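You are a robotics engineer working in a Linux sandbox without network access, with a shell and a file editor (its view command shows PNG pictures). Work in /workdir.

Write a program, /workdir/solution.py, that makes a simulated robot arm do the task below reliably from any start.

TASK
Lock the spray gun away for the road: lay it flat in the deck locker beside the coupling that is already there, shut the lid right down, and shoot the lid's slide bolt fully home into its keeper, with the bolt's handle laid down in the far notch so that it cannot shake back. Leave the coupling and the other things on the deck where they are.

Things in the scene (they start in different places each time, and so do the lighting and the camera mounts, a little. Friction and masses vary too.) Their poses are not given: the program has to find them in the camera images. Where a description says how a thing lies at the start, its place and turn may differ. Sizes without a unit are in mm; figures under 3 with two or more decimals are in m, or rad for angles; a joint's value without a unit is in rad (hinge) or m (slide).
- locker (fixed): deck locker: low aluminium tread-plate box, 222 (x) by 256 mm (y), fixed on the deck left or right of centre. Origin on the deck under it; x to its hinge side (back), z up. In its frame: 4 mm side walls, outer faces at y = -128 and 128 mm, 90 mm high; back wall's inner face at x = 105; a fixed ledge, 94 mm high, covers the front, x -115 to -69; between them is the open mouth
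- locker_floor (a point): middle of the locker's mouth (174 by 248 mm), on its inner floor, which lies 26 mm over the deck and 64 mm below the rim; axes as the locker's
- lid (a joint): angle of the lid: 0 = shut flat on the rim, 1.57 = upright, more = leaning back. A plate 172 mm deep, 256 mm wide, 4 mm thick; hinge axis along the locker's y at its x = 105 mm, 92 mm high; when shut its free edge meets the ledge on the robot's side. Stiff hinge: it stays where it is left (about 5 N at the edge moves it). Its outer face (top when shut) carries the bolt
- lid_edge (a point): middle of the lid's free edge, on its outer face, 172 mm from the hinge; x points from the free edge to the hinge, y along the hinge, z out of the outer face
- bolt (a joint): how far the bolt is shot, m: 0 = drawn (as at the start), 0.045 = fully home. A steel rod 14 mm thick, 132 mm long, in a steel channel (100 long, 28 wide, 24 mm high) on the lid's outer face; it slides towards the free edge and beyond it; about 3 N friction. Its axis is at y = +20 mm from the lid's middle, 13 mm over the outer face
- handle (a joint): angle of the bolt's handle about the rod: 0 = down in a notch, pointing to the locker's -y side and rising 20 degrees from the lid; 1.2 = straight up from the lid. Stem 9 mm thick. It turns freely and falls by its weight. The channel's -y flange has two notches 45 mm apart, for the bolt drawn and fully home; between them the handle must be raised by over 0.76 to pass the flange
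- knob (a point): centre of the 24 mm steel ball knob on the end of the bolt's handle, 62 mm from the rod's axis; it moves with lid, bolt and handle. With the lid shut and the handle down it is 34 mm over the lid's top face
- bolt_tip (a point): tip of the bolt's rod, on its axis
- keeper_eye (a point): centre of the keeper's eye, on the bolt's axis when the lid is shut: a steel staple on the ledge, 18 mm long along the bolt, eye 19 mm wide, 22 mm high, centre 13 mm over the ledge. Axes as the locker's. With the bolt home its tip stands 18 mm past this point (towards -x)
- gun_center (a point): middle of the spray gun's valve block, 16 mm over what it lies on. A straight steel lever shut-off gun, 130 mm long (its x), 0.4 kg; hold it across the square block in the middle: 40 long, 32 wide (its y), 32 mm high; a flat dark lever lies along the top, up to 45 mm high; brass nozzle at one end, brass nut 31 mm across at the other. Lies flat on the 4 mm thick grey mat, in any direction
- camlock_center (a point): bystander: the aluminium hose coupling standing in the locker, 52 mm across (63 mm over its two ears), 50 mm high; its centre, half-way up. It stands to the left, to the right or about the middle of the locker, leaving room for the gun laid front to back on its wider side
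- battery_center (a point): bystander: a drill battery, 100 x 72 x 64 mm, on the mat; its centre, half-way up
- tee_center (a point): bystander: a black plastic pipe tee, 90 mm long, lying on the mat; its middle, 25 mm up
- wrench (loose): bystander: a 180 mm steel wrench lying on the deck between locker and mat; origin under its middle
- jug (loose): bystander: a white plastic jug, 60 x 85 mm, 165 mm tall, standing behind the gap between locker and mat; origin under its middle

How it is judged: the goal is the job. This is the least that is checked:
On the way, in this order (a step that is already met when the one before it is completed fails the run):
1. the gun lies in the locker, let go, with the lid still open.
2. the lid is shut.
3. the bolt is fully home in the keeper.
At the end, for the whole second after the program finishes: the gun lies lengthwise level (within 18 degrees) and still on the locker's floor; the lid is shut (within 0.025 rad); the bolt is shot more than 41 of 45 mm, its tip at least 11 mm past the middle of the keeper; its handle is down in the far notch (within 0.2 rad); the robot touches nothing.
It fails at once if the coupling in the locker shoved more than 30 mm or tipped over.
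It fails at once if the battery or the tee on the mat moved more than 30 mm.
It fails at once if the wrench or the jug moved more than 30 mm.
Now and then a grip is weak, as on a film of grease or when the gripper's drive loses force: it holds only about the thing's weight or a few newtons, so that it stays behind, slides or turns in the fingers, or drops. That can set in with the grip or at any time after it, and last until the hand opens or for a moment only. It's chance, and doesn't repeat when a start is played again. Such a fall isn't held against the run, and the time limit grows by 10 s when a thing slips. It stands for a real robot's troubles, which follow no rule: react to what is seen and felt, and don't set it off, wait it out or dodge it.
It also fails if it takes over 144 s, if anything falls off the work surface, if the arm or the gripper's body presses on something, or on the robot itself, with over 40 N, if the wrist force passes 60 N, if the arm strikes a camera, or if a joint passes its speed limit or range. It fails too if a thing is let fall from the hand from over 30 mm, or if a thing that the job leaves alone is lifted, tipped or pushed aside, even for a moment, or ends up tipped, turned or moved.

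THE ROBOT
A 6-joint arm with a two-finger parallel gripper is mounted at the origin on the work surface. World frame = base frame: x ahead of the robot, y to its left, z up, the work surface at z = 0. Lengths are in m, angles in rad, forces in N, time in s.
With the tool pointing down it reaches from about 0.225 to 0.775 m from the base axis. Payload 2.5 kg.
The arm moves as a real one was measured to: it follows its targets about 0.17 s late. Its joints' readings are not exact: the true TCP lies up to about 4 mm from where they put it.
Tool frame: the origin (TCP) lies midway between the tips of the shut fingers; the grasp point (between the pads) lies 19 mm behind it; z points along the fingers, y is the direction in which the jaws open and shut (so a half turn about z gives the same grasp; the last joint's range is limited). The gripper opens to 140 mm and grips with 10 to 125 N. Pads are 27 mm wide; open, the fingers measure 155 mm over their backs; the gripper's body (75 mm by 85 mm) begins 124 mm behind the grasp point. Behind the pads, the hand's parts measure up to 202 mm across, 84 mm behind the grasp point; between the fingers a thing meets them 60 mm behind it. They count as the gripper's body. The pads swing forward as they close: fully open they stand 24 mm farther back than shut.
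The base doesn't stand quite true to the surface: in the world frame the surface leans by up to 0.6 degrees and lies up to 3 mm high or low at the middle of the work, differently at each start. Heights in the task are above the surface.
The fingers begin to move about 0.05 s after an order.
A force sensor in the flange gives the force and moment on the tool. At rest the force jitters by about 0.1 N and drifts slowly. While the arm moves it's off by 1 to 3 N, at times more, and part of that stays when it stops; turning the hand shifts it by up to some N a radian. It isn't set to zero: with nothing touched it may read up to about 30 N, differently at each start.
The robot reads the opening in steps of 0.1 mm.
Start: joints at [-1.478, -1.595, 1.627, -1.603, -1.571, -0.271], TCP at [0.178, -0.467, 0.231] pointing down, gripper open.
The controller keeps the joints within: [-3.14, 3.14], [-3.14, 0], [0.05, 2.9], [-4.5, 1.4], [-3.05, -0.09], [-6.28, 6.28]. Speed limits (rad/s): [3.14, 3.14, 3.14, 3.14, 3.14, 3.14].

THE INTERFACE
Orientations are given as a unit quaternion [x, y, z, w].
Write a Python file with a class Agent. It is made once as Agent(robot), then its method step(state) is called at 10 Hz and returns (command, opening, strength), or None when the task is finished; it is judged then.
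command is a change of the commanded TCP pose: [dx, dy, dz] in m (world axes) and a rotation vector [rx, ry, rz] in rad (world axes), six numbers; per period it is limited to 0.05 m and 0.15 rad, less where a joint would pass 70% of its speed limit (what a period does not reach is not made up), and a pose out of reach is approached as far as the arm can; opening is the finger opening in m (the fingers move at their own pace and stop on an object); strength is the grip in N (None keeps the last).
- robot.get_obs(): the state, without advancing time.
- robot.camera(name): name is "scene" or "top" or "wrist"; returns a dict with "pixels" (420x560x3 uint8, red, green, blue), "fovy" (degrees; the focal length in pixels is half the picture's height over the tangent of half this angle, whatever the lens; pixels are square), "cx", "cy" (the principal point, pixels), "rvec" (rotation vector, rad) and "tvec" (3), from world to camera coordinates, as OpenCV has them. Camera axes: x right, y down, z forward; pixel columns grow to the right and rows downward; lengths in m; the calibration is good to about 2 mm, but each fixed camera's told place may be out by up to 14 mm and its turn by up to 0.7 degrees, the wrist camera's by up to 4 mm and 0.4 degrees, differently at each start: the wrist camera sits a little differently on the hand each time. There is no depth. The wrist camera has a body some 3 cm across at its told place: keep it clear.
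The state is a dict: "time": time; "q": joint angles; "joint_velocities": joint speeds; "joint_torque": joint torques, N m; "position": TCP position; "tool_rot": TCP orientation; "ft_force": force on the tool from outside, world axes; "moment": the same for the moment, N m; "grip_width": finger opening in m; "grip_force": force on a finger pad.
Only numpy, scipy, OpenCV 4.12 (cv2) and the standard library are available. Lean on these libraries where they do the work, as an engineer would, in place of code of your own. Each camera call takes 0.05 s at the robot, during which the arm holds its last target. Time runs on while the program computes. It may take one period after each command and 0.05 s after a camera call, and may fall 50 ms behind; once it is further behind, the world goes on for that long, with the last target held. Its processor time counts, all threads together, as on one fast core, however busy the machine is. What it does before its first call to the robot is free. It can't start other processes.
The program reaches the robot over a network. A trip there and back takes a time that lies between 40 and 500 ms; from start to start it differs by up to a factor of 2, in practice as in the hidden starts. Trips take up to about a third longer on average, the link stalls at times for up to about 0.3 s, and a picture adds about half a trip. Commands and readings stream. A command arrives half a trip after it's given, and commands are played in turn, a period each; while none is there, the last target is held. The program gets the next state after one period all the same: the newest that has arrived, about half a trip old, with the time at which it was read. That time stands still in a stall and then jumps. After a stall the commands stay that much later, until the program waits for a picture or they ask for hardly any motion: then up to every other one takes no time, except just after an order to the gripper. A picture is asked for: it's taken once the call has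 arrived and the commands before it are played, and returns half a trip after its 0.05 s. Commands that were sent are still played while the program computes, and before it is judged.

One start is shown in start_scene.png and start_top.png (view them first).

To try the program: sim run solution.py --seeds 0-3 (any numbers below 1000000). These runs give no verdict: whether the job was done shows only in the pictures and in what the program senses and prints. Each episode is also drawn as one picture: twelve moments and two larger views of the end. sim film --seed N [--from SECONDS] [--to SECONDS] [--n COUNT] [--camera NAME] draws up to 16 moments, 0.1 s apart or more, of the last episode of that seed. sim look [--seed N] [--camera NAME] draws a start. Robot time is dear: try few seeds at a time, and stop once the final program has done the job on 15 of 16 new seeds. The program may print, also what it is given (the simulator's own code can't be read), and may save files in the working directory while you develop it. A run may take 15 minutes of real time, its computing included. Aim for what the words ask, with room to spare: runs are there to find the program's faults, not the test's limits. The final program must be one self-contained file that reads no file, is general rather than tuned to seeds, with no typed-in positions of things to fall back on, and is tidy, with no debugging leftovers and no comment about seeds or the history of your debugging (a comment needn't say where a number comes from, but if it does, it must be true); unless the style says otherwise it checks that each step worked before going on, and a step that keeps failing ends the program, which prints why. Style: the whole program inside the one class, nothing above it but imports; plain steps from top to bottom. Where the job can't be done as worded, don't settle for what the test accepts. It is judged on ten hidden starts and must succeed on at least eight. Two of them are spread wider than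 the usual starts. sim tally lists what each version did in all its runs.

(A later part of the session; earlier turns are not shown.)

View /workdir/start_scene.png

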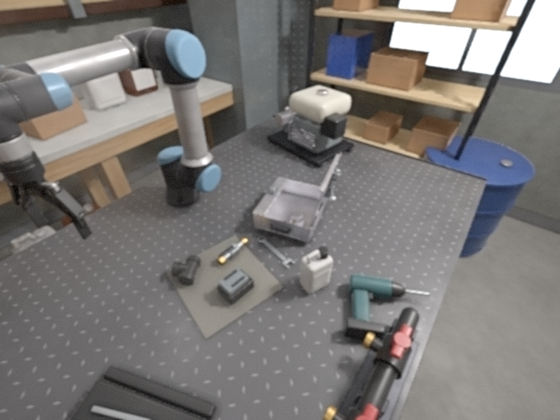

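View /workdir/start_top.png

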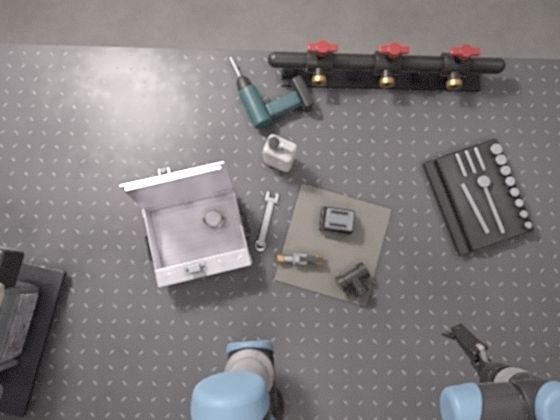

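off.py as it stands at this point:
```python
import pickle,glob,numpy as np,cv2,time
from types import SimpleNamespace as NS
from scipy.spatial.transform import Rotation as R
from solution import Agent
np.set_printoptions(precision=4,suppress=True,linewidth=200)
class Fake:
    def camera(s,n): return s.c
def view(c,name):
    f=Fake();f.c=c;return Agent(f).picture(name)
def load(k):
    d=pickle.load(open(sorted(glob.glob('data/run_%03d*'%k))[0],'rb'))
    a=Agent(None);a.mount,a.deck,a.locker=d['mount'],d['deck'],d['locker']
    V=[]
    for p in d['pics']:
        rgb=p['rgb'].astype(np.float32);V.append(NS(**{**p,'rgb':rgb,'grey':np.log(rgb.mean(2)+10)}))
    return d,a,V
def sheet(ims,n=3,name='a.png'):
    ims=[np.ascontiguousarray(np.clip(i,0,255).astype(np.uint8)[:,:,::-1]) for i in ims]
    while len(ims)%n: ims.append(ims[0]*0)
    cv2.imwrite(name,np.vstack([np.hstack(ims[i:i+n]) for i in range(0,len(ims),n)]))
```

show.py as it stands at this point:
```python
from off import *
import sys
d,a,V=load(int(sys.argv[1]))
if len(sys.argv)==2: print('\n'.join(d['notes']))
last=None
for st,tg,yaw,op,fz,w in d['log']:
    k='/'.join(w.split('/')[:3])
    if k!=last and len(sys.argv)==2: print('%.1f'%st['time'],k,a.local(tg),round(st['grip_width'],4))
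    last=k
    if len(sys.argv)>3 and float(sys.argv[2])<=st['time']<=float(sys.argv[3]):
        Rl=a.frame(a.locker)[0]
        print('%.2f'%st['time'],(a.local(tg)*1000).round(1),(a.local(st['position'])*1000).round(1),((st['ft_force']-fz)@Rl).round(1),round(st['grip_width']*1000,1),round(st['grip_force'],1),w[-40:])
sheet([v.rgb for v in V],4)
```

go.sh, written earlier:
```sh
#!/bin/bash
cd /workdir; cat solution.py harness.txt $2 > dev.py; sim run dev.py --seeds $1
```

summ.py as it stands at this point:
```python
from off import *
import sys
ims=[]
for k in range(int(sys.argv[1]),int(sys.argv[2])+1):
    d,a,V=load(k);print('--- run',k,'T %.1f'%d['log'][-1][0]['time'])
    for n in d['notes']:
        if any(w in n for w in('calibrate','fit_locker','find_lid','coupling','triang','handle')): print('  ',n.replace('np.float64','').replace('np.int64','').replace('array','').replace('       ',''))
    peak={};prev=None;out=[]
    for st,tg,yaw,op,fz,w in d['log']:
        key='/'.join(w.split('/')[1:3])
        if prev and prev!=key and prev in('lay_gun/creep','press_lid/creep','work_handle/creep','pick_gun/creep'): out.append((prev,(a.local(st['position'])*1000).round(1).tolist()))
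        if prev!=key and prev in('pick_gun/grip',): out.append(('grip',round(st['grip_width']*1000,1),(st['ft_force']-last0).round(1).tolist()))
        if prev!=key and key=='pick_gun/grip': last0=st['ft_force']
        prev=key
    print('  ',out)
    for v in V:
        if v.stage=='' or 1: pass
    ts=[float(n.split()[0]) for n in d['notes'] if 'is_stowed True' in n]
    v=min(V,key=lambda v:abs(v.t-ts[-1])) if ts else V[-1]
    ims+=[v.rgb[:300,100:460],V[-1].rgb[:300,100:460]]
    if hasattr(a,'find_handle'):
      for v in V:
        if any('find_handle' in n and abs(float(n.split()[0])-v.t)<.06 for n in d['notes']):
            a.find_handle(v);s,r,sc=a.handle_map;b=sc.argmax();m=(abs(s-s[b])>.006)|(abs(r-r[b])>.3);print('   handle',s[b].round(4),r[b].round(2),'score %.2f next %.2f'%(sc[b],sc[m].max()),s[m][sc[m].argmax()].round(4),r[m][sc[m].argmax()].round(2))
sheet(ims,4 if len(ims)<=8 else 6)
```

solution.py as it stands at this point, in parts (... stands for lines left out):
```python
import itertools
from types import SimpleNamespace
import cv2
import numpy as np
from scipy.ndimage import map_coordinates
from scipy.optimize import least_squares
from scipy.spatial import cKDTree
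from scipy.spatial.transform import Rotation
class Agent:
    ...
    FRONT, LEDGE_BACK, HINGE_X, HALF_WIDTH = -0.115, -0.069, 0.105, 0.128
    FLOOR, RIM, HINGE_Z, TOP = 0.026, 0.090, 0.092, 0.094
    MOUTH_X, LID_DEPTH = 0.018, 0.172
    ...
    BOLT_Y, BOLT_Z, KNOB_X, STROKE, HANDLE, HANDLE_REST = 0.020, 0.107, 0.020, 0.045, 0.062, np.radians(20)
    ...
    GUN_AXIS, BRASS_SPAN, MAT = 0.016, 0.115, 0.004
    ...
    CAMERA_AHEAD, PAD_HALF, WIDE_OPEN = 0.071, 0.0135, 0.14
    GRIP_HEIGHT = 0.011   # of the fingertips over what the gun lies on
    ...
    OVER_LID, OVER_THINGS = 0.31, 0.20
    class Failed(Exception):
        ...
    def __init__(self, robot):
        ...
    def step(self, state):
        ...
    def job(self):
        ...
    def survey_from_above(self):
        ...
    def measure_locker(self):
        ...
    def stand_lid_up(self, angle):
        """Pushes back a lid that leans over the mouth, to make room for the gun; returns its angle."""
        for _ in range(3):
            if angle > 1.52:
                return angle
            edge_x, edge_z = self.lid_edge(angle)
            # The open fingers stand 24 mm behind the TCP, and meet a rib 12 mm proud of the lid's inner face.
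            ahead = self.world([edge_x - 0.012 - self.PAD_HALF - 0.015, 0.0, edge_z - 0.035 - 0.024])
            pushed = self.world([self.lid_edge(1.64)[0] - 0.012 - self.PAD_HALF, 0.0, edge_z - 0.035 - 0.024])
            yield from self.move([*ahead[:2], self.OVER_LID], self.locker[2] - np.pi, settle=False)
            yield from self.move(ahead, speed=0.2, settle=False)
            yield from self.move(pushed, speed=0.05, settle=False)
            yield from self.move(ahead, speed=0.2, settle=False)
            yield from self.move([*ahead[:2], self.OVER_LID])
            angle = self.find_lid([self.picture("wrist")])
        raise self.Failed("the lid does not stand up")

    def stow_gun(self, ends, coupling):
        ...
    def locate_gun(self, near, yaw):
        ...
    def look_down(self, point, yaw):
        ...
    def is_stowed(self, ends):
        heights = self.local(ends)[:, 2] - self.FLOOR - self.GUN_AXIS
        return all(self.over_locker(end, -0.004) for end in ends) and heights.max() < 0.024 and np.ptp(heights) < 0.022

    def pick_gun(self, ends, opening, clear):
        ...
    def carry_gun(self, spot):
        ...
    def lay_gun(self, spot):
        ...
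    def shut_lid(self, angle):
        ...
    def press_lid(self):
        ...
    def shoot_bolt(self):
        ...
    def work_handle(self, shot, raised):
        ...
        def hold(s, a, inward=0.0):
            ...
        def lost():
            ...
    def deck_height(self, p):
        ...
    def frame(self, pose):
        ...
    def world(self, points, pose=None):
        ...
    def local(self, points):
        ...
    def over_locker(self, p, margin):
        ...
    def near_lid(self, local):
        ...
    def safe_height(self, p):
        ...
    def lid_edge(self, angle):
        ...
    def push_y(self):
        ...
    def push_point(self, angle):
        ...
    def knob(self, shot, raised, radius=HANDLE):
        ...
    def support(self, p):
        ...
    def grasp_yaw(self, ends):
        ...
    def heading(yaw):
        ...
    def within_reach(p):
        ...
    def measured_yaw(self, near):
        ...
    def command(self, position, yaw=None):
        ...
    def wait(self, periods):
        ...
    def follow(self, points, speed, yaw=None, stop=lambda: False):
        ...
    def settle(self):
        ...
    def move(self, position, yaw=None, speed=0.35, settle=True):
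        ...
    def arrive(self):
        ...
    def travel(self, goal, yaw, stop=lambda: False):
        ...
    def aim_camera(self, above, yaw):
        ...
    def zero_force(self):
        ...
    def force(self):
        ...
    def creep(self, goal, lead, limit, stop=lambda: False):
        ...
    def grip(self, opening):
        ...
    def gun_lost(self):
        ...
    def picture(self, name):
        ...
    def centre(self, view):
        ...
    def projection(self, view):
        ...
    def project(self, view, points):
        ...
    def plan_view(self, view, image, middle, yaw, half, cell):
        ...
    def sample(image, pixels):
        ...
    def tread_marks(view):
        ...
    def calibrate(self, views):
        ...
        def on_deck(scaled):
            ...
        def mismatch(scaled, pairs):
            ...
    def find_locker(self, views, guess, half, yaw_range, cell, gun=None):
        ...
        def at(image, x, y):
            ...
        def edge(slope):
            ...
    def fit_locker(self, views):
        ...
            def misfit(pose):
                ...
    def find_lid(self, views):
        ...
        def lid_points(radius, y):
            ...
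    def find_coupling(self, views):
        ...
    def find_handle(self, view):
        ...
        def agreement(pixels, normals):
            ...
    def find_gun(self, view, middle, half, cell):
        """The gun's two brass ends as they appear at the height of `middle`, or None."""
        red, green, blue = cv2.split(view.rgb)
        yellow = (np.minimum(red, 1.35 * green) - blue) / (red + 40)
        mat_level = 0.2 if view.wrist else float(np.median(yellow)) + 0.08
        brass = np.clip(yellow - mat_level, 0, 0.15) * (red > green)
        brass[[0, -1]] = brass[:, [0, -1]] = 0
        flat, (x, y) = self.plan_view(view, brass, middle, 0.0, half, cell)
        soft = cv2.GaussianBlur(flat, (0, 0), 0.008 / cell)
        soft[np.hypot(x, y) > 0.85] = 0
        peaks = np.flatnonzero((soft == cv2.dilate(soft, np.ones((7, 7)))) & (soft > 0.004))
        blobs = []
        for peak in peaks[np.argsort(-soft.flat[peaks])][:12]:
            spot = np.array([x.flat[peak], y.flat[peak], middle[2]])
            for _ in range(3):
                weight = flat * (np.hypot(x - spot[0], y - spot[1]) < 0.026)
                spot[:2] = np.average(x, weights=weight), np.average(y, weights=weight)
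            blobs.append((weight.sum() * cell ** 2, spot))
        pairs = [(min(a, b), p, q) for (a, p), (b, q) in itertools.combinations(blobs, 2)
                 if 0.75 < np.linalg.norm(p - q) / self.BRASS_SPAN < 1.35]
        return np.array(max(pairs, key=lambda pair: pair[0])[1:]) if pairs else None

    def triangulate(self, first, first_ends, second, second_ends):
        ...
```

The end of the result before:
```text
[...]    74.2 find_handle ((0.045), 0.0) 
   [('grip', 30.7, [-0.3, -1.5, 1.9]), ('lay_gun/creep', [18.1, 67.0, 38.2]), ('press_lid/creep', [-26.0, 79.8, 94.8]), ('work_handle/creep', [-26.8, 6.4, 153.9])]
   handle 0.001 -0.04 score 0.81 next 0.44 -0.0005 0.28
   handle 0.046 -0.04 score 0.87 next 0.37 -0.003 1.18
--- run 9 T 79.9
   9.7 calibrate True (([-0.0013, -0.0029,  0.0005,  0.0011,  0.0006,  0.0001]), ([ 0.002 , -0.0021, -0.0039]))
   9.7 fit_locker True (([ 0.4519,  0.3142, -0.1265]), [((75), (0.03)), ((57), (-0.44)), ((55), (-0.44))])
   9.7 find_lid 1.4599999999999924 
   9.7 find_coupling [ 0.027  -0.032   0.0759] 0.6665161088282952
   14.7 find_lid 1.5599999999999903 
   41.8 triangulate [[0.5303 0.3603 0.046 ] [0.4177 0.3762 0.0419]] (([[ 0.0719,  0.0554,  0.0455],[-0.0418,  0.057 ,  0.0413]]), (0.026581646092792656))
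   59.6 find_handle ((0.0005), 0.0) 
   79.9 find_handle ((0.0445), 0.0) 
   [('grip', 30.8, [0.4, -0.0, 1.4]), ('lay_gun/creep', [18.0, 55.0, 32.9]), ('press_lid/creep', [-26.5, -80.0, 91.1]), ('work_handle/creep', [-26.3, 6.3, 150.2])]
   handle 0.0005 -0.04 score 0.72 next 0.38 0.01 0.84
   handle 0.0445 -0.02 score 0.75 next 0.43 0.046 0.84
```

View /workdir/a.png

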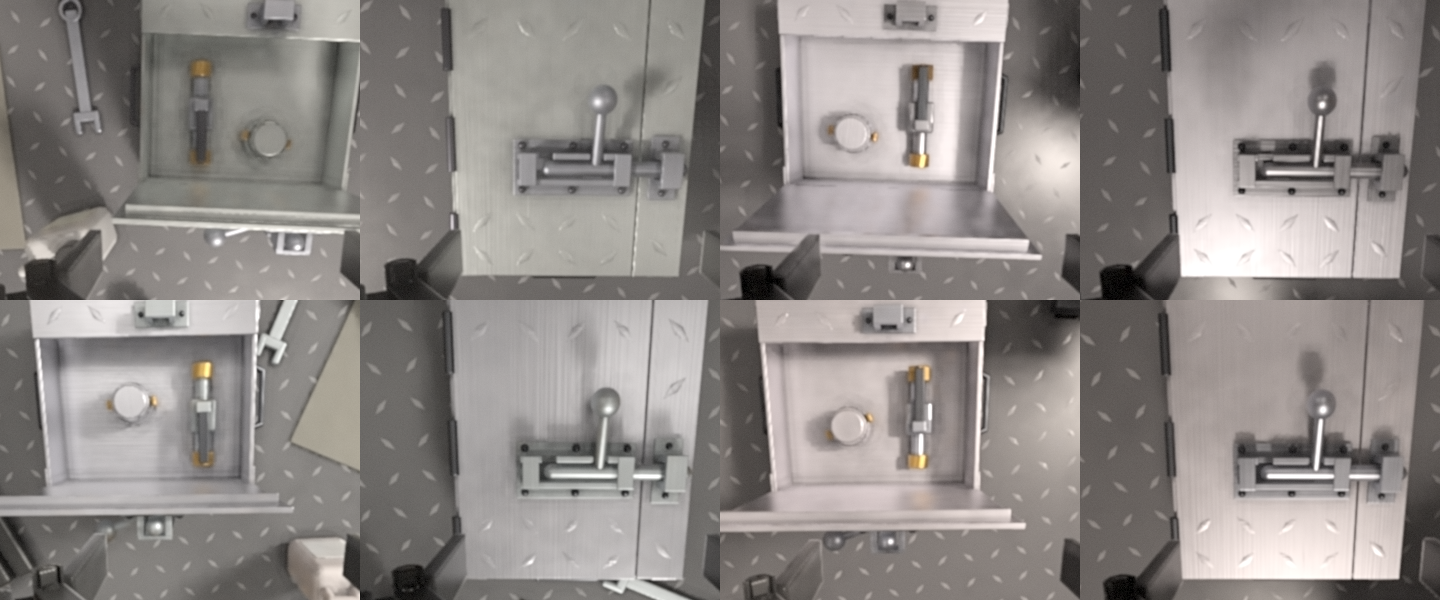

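```bash
cd /workdir; cat > t6.py <<'E'
from off import *
import re
out=[]
for k in range(1,10):
    d,a,V=load(k)
    gs=[n for n in d['notes'] if 'find_gun' in n][1:]
    for n in gs:
        t=float(n.split()[0]);e=np.array([float(x) for x in re.findall(r'-?\d+\.\d*',n.split('find_gun')[1])]).reshape(2,3);v=min(V,key=lambda v:abs(v.t-t))
        r,g,b=cv2.split(v.rgb);y=(np.minimum(r,1.35*g)-b)/(r+40)
        yy,xx=np.mgrid[:420,:560];o=[]
        for p in a.project(v,e):
            D=np.hypot(xx-p[0],yy-p[1]);o.append((np.sort(y[D<16])[-40].round(2),(y[D<16]>.2).sum(),np.percentile(y[(D>25)&(D<50)],90).round(2)))
        print(k,t,'med %.2f'%np.median(y),np.array(o).ravel(),'span %.4f'%np.linalg.norm(e[0]-e[1]))
E
python3 t6.py
sed -i 's/self.lid_edge(1.64)/self.lid_edge(1.68)/' solution.py
cat > inject.txt <<'E'
Logged = Agent
class Agent(Logged):
    done=None
    def step(s,st):
        r=Logged.step(s,st)
        if r is None: return r
        if s.done is None: s.done=set(); s.hold=0; s.kind=int(abs(s._pics[0]['place'][0])*1e6)%1000
        w=s._where()
        def once(name,cond,width):
            if name not in s.done and cond:
                s.done.add(name); s.hold=3; s.w=width; print('INJECT',name,round(st['time'],1),s.local(s.target))
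        if s.locker is not None:
            L=s.local(s.target)
            once('gun','carry_gun' in w and abs(L[1])<GUN_Y.get(s.kind,0),0.045)
            once('knob','work_handle/'+KNOB[s.kind][0] in w and KNOB[s.kind][1](L),0.035)
        if s.hold>0:
            s.hold-=1; return r[0],s.w,r[2]
        return r
GUN_Y={900:0.30,473:0.14,261:0.09}
KNOB={900:('creep',lambda L:L[0]<0),473:('follow',lambda L:L[2]>0.135),261:('creep',lambda L:L[0]<-0.02)}
E
./go.sh 1,5,4 inject.txt; python3 summ.py 10 12
```

```text
1 12.1 med 0.05 [  0.43 415.     0.1    0.33 345.     0.1 ] span 0.1161
1 26.4 med 0.04 [  0.38 228.     0.05   0.25 116.     0.03] span 0.1171
1 28.1 med 0.04 [  0.37 245.     0.05   0.25 105.     0.03] span 0.1157
2 14.3 med 0.05 [  0.45 442.     0.11   0.38 452.     0.11] span 0.1159
2 39.9 med 0.04 [  0.42 262.     0.03   0.34 231.     0.03] span 0.1161
2 42.3 med 0.04 [  0.43 284.     0.03   0.33 194.     0.02] span 0.1141
3 14.5 med 0.05 [  0.46 491.     0.11   0.4  477.     0.12] span 0.1153
3 39.1 med 0.05 [  0.44 290.     0.06   0.36 300.     0.03] span 0.1146
3 41.1 med 0.05 [  0.43 310.     0.07   0.33 273.     0.03] span 0.1145
4 14.5 med 0.05 [  0.45 448.     0.11   0.4  441.     0.11] span 0.1153
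4 40.3 med 0.05 [  0.43 288.     0.05   0.34 255.     0.04] span 0.1165
4 42.7 med 0.05 [  0.43 310.     0.06   0.33 207.     0.04] span 0.1147
5 15.5 med 0.05 [  0.43 418.     0.11   0.38 365.     0.11] span 0.1165
5 41.6 med 0.05 [  0.41 250.     0.07   0.32 236.     0.05] span 0.1150
5 43.8 med 0.05 [  0.41 280.     0.06   0.3  229.     0.05] span 0.1145
6 14.1 med 0.05 [  0.43 478.     0.11   0.33 216.     0.11] span 0.1155
6 35.0 med 0.05 [  0.39 274.     0.05   0.23  78.     0.08] span 0.1137
6 36.8 med 0.05 [  0.41 321.     0.04   0.25 120.     0.06] span 0.1147
7 14.6 med 0.06 [  0.45 412.     0.11   0.42 389.     0.11] span 0.1173
7 35.6 med 0.05 [  0.43 231.     0.05   0.32 173.     0.04] span 0.1156
7 37.4 med 0.05 [  0.43 251.     0.05   0.3  142.     0.04] span 0.1132
8 12.7 med 0.04 [  0.47 497.     0.1    0.38 277.     0.1 ] span 0.1134
8 33.2 med 0.04 [  0.44 299.     0.02   0.3  129.     0.02] span 0.1138
8 35.3 med 0.04 [  0.44 344.     0.02   0.31 174.     0.02] span 0.1156
9 18.5 med 0.07 [  0.46 425.     0.12   0.41 427.     0.13] span 0.1170
9 39.9 med 0.06 [  0.45 264.     0.07   0.36 253.     0.06] span 0.1148
9 41.8 med 0.06 [  0.44 294.     0.07   0.35 258.     0.07] span 0.1140
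seed 1: ran (103.73 s, 0.57 s of it while the program computed)
  peaks (forces smoothed over 0.04 s; joint_speed as a share of its limit): {'wrist_N': 24.37, 'joint_speed': 0.38}
  printed:
    INJECT gun 17.5 [0.0006 0.2709 0.198 ]
    The gun did not stay in the hand; looking for it again.
    INJECT knob 84.8 [-0.0003  0.0064  0.1526]
    The handle is not down in the far notch; trying again.
    Done: gun stowed, lid shut, bolt home, handle down.
    saved 011_900
seed 5: ran (136.78 s, 0.28 s of it while the program computed)
  peaks (forces smoothed over 0.04 s; joint_speed as a share of its limit): {'wrist_N': 25.04, 'joint_speed': 0.36}
  printed:
    INJECT gun 26.9 [0.0108 0.1079 0.2009]
    The gun did not stay in the hand; looking for it again.
    INJECT knob 105.2 [ 0.02   -0.0247  0.1354]
    The handle is not down in the far notch; trying again.
    Done: gun stowed, lid shut, bolt home, handle down.
    saved 012_473
seed 4: ran (82.83 s, 0.5 s of it while the program computed)
  peaks (forces smoothed over 0.04 s; joint_speed as a share of its limit): {'wrist_N': 26.25, 'joint_speed': 0.4}
  printed:
    INJECT gun 22.2 [ 0.0093 -0.0857  0.2001]
    The gun did not stay in the hand; looking for it again.
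    INJECT knob 62.5 [-0.0203  0.0065  0.1546]
    The handle is not down in the far notch; trying again.
    Done: gun stowed, lid shut, bolt home, handle down.
    saved 010_261
seed 1 drawn, picture: /workdir/pics/film_16_1.png
seed 4 drawn, picture: /workdir/pics/film_16_4.png
seed 5 drawn, picture: /workdir/pics/film_16_5.png
3 run
--- run 10 T 80.5
   10.8 calibrate True (([-0.0005,  0.0002,  0.0007,  0.0031, -0.0002, -0.0012]), ([ 0.0012, -0.0057,  0.0024]))
   10.8 fit_locker True (([ 0.5221,  0.1808, -0.2316]), [((75), (-0.02)), ((57), (-0.29)), ((56), (-0.29))])
   10.8 find_lid 1.5549999999999904 
   10.8 find_coupling [ 0.029  -0.053   0.0761] 0.5931493329594083
   29.1 triangulate [[0.4606 0.1513 0.0613] [0.5345 0.0674 0.0558]] (([[-0.0535, -0.0427,  0.0595],[ 0.0377, -0.1075,  0.0546]]), (0.027493085143358083))
   46.7 find_handle ((0.001), 0.0) 
   65.5 find_handle ((0.041499999999999995), (0.62)) 
   80.5 find_handle ((0.045), 0.0) 
   [('grip', 31.0, [-0.3, 0.1, 2.6]), ('press_lid/creep', [-26.2, -80.0, 95.7]), ('work_handle/creep', [-19.5, 6.5, 154.5]), ('work_handle/creep', [-26.2, 6.2, 154.9])]
   handle 0.001 -0.04 score 0.80 next 0.30 0.0105 0.82
   handle 0.0415 0.62 score 0.74 next 0.25 0.048 0.74
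   handle 0.046 -0.04 score 0.67 next 0.40 0.044 0.28
--- run 11 T 101.8
   8.5 calibrate True (([ 0.0016, -0.0023,  0.0002,  0.0027,  0.002 , -0.0061]), ([ 0.0012, -0.0029,  0.0062]))
   8.5 fit_locker True (([ 0.5277, -0.1497,  0.2578]), [((75), (0.0)), ((53), (-0.3)), ((57), (-0.14))])
   8.5 find_lid 1.5649999999999902 
   8.5 find_coupling [0.024  0.072  0.0755] 0.7021391553774418
   24.2 triangulate [[0.4854 0.1639 0.0277] [0.389  0.1052 0.0234]] (([[ 0.039 ,  0.3142,  0.0254],[-0.0691,  0.282 ,  0.0212]]), (0.006230367111949801))
   60.2 triangulate [[ 0.6049 -0.1473  0.0523] [ 0.4941 -0.1761  0.0441]] (([[ 0.0752, -0.017 ,  0.0523],[-0.0393, -0.0167,  0.044 ]]), (0.026056910044592735))
   75.6 find_handle ((0.0), 0.0) 
   87.3 find_handle ((0.021500000000000002), (0.74)) 
   101.8 find_handle ((0.045), 0.0) 
   [('grip', 30.7, [-0.0, -0.3, 2.7]), ('pick_gun/creep', [-15.0, 298.0, 15.3]), ('grip', 30.6, [0.1, -0.5, 3.5]), ('lay_gun/creep', [18.3, -15.3, 43.0]), ('press_lid/creep', [-26.4, 79.8, 93.7]), ('work_handle/creep', [0.2, 6.4, 152.6]), ('work_handle/creep', [-26.1, 6.4, 153.2])]
   handle 0.0 -0.04 score 0.81 next 0.29 0.0005 0.28
   handle 0.0215 0.74 score 0.58 next 0.24 0.0035 1.12
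   handle 0.046 -0.04 score 0.83 next 0.35 0.0035 1.12
--- run 12 T 134.3
   9.9 calibrate True (([-0.0012,  0.0018,  0.0004,  0.0004, -0.0003, -0.012 ]), ([-0.    ,  0.0017,  0.0098]))
   9.9 fit_locker True (([ 0.4941, -0.1991, -0.1114]), [((75), (-0.01)), ((57), (-0.16)), ((57), (-0.15))])
   9.9 find_lid 1.434999999999993 
   9.9 find_coupling [ 0.041  -0.063   0.0766] 0.6302986521139224
   15.6 find_lid 1.5849999999999898 
   33.5 triangulate [[ 0.5928 -0.0307  0.0292] [ 0.4809 -0.0097  0.0281]] (([[ 0.0794,  0.1786,  0.0293],[-0.0341,  0.187 ,  0.0282]]), (0.003832730355121996))
   81.2 triangulate [[ 0.569  -0.1887  0.0487] [ 0.4564 -0.1725  0.0395]] (([[ 0.0733,  0.0192,  0.0505],[-0.0404,  0.0226,  0.0413]]), (0.024211911079014624))
   99.8 find_handle ((0.0), 0.0) 
   109.4 find_handle ((0.0), 0.0) 
   134.3 find_handle ((0.045), 0.0) 
   [('grip', 30.7, [-0.3, -0.7, 1.9]), ('pick_gun/creep', [22.6, 182.7, 15.3]), ('grip', 40.0, [-1.2, -0.4, 2.4]), ('lay_gun/creep', [17.9, 24.1, 42.0]), ('press_lid/creep', [-26.3, 80.0, 93.7]), ('work_handle/creep', [-26.4, 6.4, 153.0])]
   handle -0.0005 -0.04 score 0.68 next 0.38 0.0 0.28
   handle -0.0005 -0.04 score 0.67 next 0.39 -0.0005 0.28
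   handle 0.046 -0.04 score 0.77 next 0.35 0.044 0.28
```

```bash
cd /workdir; python3 show.py 12 | sed -n '/^[0-9.]* stow_gun/p' ; python3 - <<'E'
from off import *
o=[]
for k,idx in ((10,(5,6,8,9)),(11,(5,6,8,10)),(12,(6,7,8,9))):
    d,a,V=load(k);o+=[V[i].rgb for i in idx]
sheet(o,4)
E
sim tally | tail -5
```

View /workdir/a.png

```text
15.6 stow_gun/locate_gun/look_down [0.0413 0.0068 0.3119] 0.14
19.8 stow_gun/pick_gun/move [0.0383 0.4577 0.1974] 0.14
23.3 stow_gun/pick_gun/grip [0.0381 0.4558 0.015 ] 0.056
24.3 stow_gun/pick_gun/move [0.0381 0.4559 0.0186] 0.0307
25.7 stow_gun/carry_gun/travel [0.0373 0.4521 0.1975] 0.0307
28.5 stow_gun/locate_gun/look_down [0.018  0.0241 0.207 ] 0.0
33.5 stow_gun/pick_gun/move [0.104  0.1797 0.3102] 0.14
37.5 stow_gun/pick_gun/zero_force [0.0227 0.1833 0.07  ] 0.068
37.9 stow_gun/pick_gun/creep [0.0227 0.1833 0.0695] 0.068
61.2 stow_gun/pick_gun/grip [0.0226 0.1827 0.015 ] 0.068
62.2 stow_gun/pick_gun/move [0.0226 0.1827 0.0183] 0.04
64.2 stow_gun/carry_gun/travel [0.0226 0.1792 0.3102] 0.0391
66.8 stow_gun/lay_gun/move [0.018  0.024  0.1964] 0.0391
69.2 stow_gun/lay_gun/zero_force [0.018  0.0242 0.058 ] 0.0391
69.4 stow_gun/lay_gun/creep [0.018  0.0242 0.0574] 0.0391
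75.8 stow_gun/lay_gun/grip [0.018  0.0241 0.042 ] 0.0391
76.6 stow_gun/lay_gun/move [0.018  0.0241 0.0476] 0.06
77.9 stow_gun/locate_gun/look_down [0.0181 0.0268 0.3117] 0.06
version 4, dev.py: 1 runs, on seeds 1; peak wrist force 27 N, highest fall 0 mm, largest shift of a thing to be left alone 0 mm
version 5, dev.py: 4 runs, on seeds 2-5; peak wrist force 29 N, highest fall 0 mm, largest shift of a thing to be left alone 0 mm
version 6, dev.py: 4 runs, on seeds 27,29,41,69; peak wrist force 28 N, highest fall 0 mm, largest shift of a thing to be left alone 0 mm
version 7, dev.py: 3 runs, on seeds 1,4-5; peak wrist force 26 N, highest fall 136 mm, largest shift of a thing to be left alone 57 mm
The program as it stands hasn't run.
```

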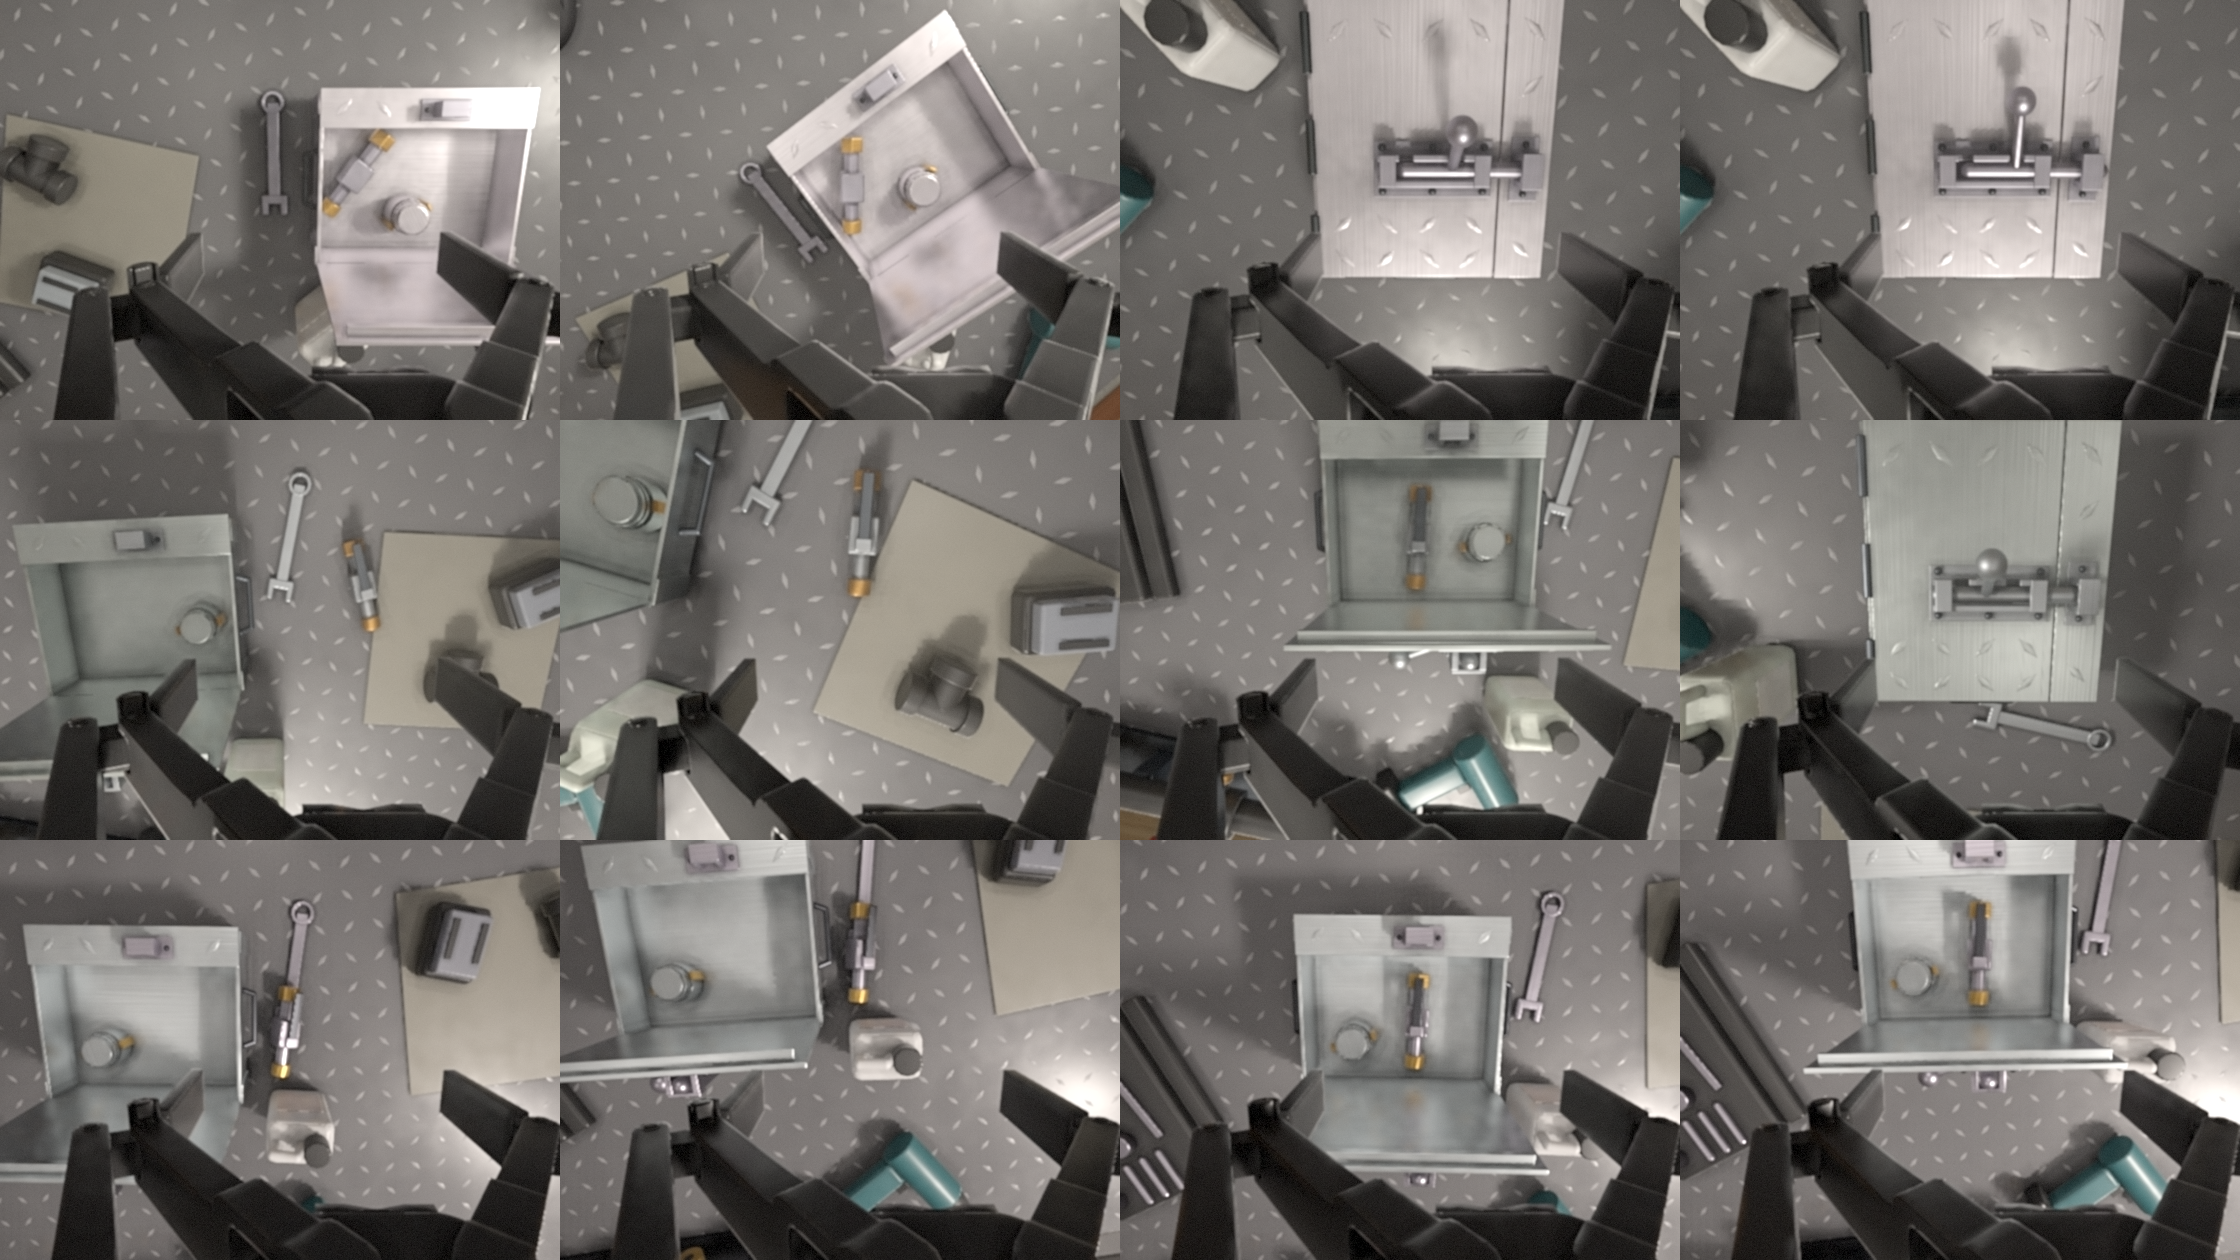

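```bash
cd /workdir; python3 - <<'E'
s=open('solution.py').read()
s=s.replace("mat_level = 0.2 if view.wrist else float(np.median(yellow)) + 0.08","mat_level = float(np.median(yellow)) + (0.10 if view.wrist else 0.08)")
s=s.replace("        pairs = [(min(a, b), p, q)","        self.blobs = blobs\n        pairs = [(min(a, b), p, q)")
s=s.replace("heights.max() < 0.024","heights.max() < 0.027")
open('solution.py','w').write(s)
E
cat > t7.py <<'E'
from off import *
import re
out=[]
for k in range(1,13):
    d,a,V=load(k)
    gs=[n for n in d['notes'] if 'find_gun' in n][1:]
    for n in gs:
        t=float(n.split()[0]);e=np.array([float(x) for x in re.findall(r'-?\d+\.\d*',n.split('find_gun')[1])]).reshape(2,3);v=min(V,key=lambda v:abs(v.t-t))
        r=a.find_gun(v,e.mean(0),.26,.0015)
        print(k,t,'span %.4f'%np.linalg.norm(r[0]-r[1]),'shift %.1f'%(1000*np.linalg.norm(r.mean(0)-e.mean(0))),[round(float(b[0])*1e6) for b in a.blobs])
    c=a.find_coupling(V[1:4]);print('   coupling',c,[a.find_coupling([v])[:2] for v in V[1:4]])
    if k in(5,10,6,1):
      for v in V[1:4]:
        f,_=a.plan_view(v,v.rgb,a.world(c),a.locker[2],.05,.0003);f=np.ascontiguousarray(f);cv2.circle(f,(167,167),73,(255,0,0));out.append(f)
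sheet(out,6)
E
python3 t7.py
```

View /workdir/a.png

```text
1 12.1 span 0.1159 shift 0.3 [82, 54]
1 26.4 span 0.1168 shift 1.1 [67, 25, 8, 4, 3]
1 28.1 span 0.1156 shift 1.5 [64, 21, 9, 2]
   coupling [0.024  0.072  0.0755] [array([0.025, 0.071]), array([0.024, 0.072]), array([0.024, 0.072])]
2 14.3 span 0.1156 shift 0.2 [75, 73]
2 39.9 span 0.1159 shift 0.1 [79, 57, 11, 4]
2 42.3 span 0.1143 shift 0.2 [75, 43, 10, 6]
   coupling [ 0.041  -0.063   0.0766] [array([ 0.043, -0.065]), array([ 0.041, -0.064]), array([ 0.04 , -0.062])]
3 14.5 span 0.1151 shift 0.0 [95, 78, 9]
3 39.1 span 0.1143 shift 0.5 [85, 70, 17, 13, 2]
3 41.1 span 0.1146 shift 1.2 [76, 50, 17, 8]
   coupling [0.042  0.042  0.0756] [array([0.044, 0.041]), array([0.041, 0.042]), array([0.042, 0.042])]
4 14.5 span 0.1150 shift 0.1 [88, 70]
4 40.3 span 0.1163 shift 0.1 [87, 63, 14, 6, 6]
4 42.7 span 0.1148 shift 0.3 [81, 46, 46, 11, 6, 7]
   coupling [ 0.018  -0.027   0.0762] [array([ 0.019, -0.028]), array([ 0.017, -0.027]), array([ 0.018, -0.025])]
5 15.5 span 0.1160 shift 1.0 [84, 52]
5 41.6 span 0.1147 shift 0.2 [73, 56, 11, 4, 5]
5 43.8 span 0.1145 shift 0.2 [72, 45, 10, 4]
   coupling [ 0.035  -0.052   0.0762] [array([ 0.029, -0.053]), array([ 0.034, -0.053]), array([ 0.029, -0.051])]
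6 14.1 span 0.1152 shift 0.7 [82, 41]
6 35.0 span 0.1136 shift 0.3 [68, 18, 18, 8]
6 36.8 span 0.1151 shift 0.5 [70, 26, 8]
   coupling [0.046  0.032  0.0756] [array([0.046, 0.031]), array([0.046, 0.031]), array([0.044, 0.034])]
7 14.6 span 0.1172 shift 0.1 [83, 63, 3]
7 35.6 span 0.1151 shift 0.4 [67, 39, 10, 8]
7 37.4 span 0.1131 shift 0.7 [56, 28, 10, 7]
   coupling [ 0.041  -0.049   0.0758] [array([ 0.042, -0.049]), array([ 0.041, -0.048]), array([ 0.035, -0.047])]
8 12.7 span 0.1134 shift 0.1 [86, 54, 54]
8 33.2 span 0.1139 shift 0.7 [78, 38, 11, 6]
8 35.3 span 0.1158 shift 0.9 [79, 45, 11, 7]
   coupling [-0.001  -0.02    0.0763] [array([-0.002, -0.024]), array([ 0.004, -0.022]), array([-0.002, -0.02 ])]
9 18.5 span 0.1169 shift 0.1 [82, 66]
9 39.9 span 0.1144 shift 0.1 [74, 57, 13, 6]
9 41.8 span 0.1140 shift 0.1 [70, 48, 48, 11, 8]
   coupling [ 0.027  -0.032   0.0759] [array([ 0.027, -0.033]), array([ 0.027, -0.032]), array([ 0.023, -0.032])]
10 15.2 span 0.1160 shift 0.9 [84, 54]
10 26.3 span 0.1206 shift 0.2 [91, 74, 11, 5]
10 29.1 span 0.1194 shift 0.2 [90, 82, 12, 4]
   coupling [ 0.029  -0.053   0.0761] [array([ 0.029, -0.054]), array([ 0.035, -0.053]), array([ 0.029, -0.051])]
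11 12.0 span 0.1158 shift 0.3 [82, 53]
11 21.6 span 0.1151 shift 0.5 [77, 42, 15, 3]
11 24.2 span 0.1134 shift 1.4 [72, 23, 28]
11 58.3 span 0.1168 shift 1.1 [69, 26, 9, 4, 3]
11 60.2 span 0.1155 shift 1.2 [65, 23, 8, 2]
   coupling [0.024  0.072  0.0755] [array([0.025, 0.07 ]), array([0.023, 0.071]), array([0.024, 0.072])]
12 19.8 span 0.1156 shift 0.1 [74, 72]
12 31.1 span 0.1159 shift 0.3 [74, 81, 39]
12 33.5 span 0.1156 shift 0.2 [93, 72, 33]
12 79.0 span 0.1157 shift 0.2 [80, 59, 11, 4]
12 81.2 span 0.1144 shift 0.2 [75, 47, 9, 6]
   coupling [ 0.041  -0.063   0.0766] [array([ 0.043, -0.065]), array([ 0.041, -0.064]), array([ 0.04 , -0.061])]
```

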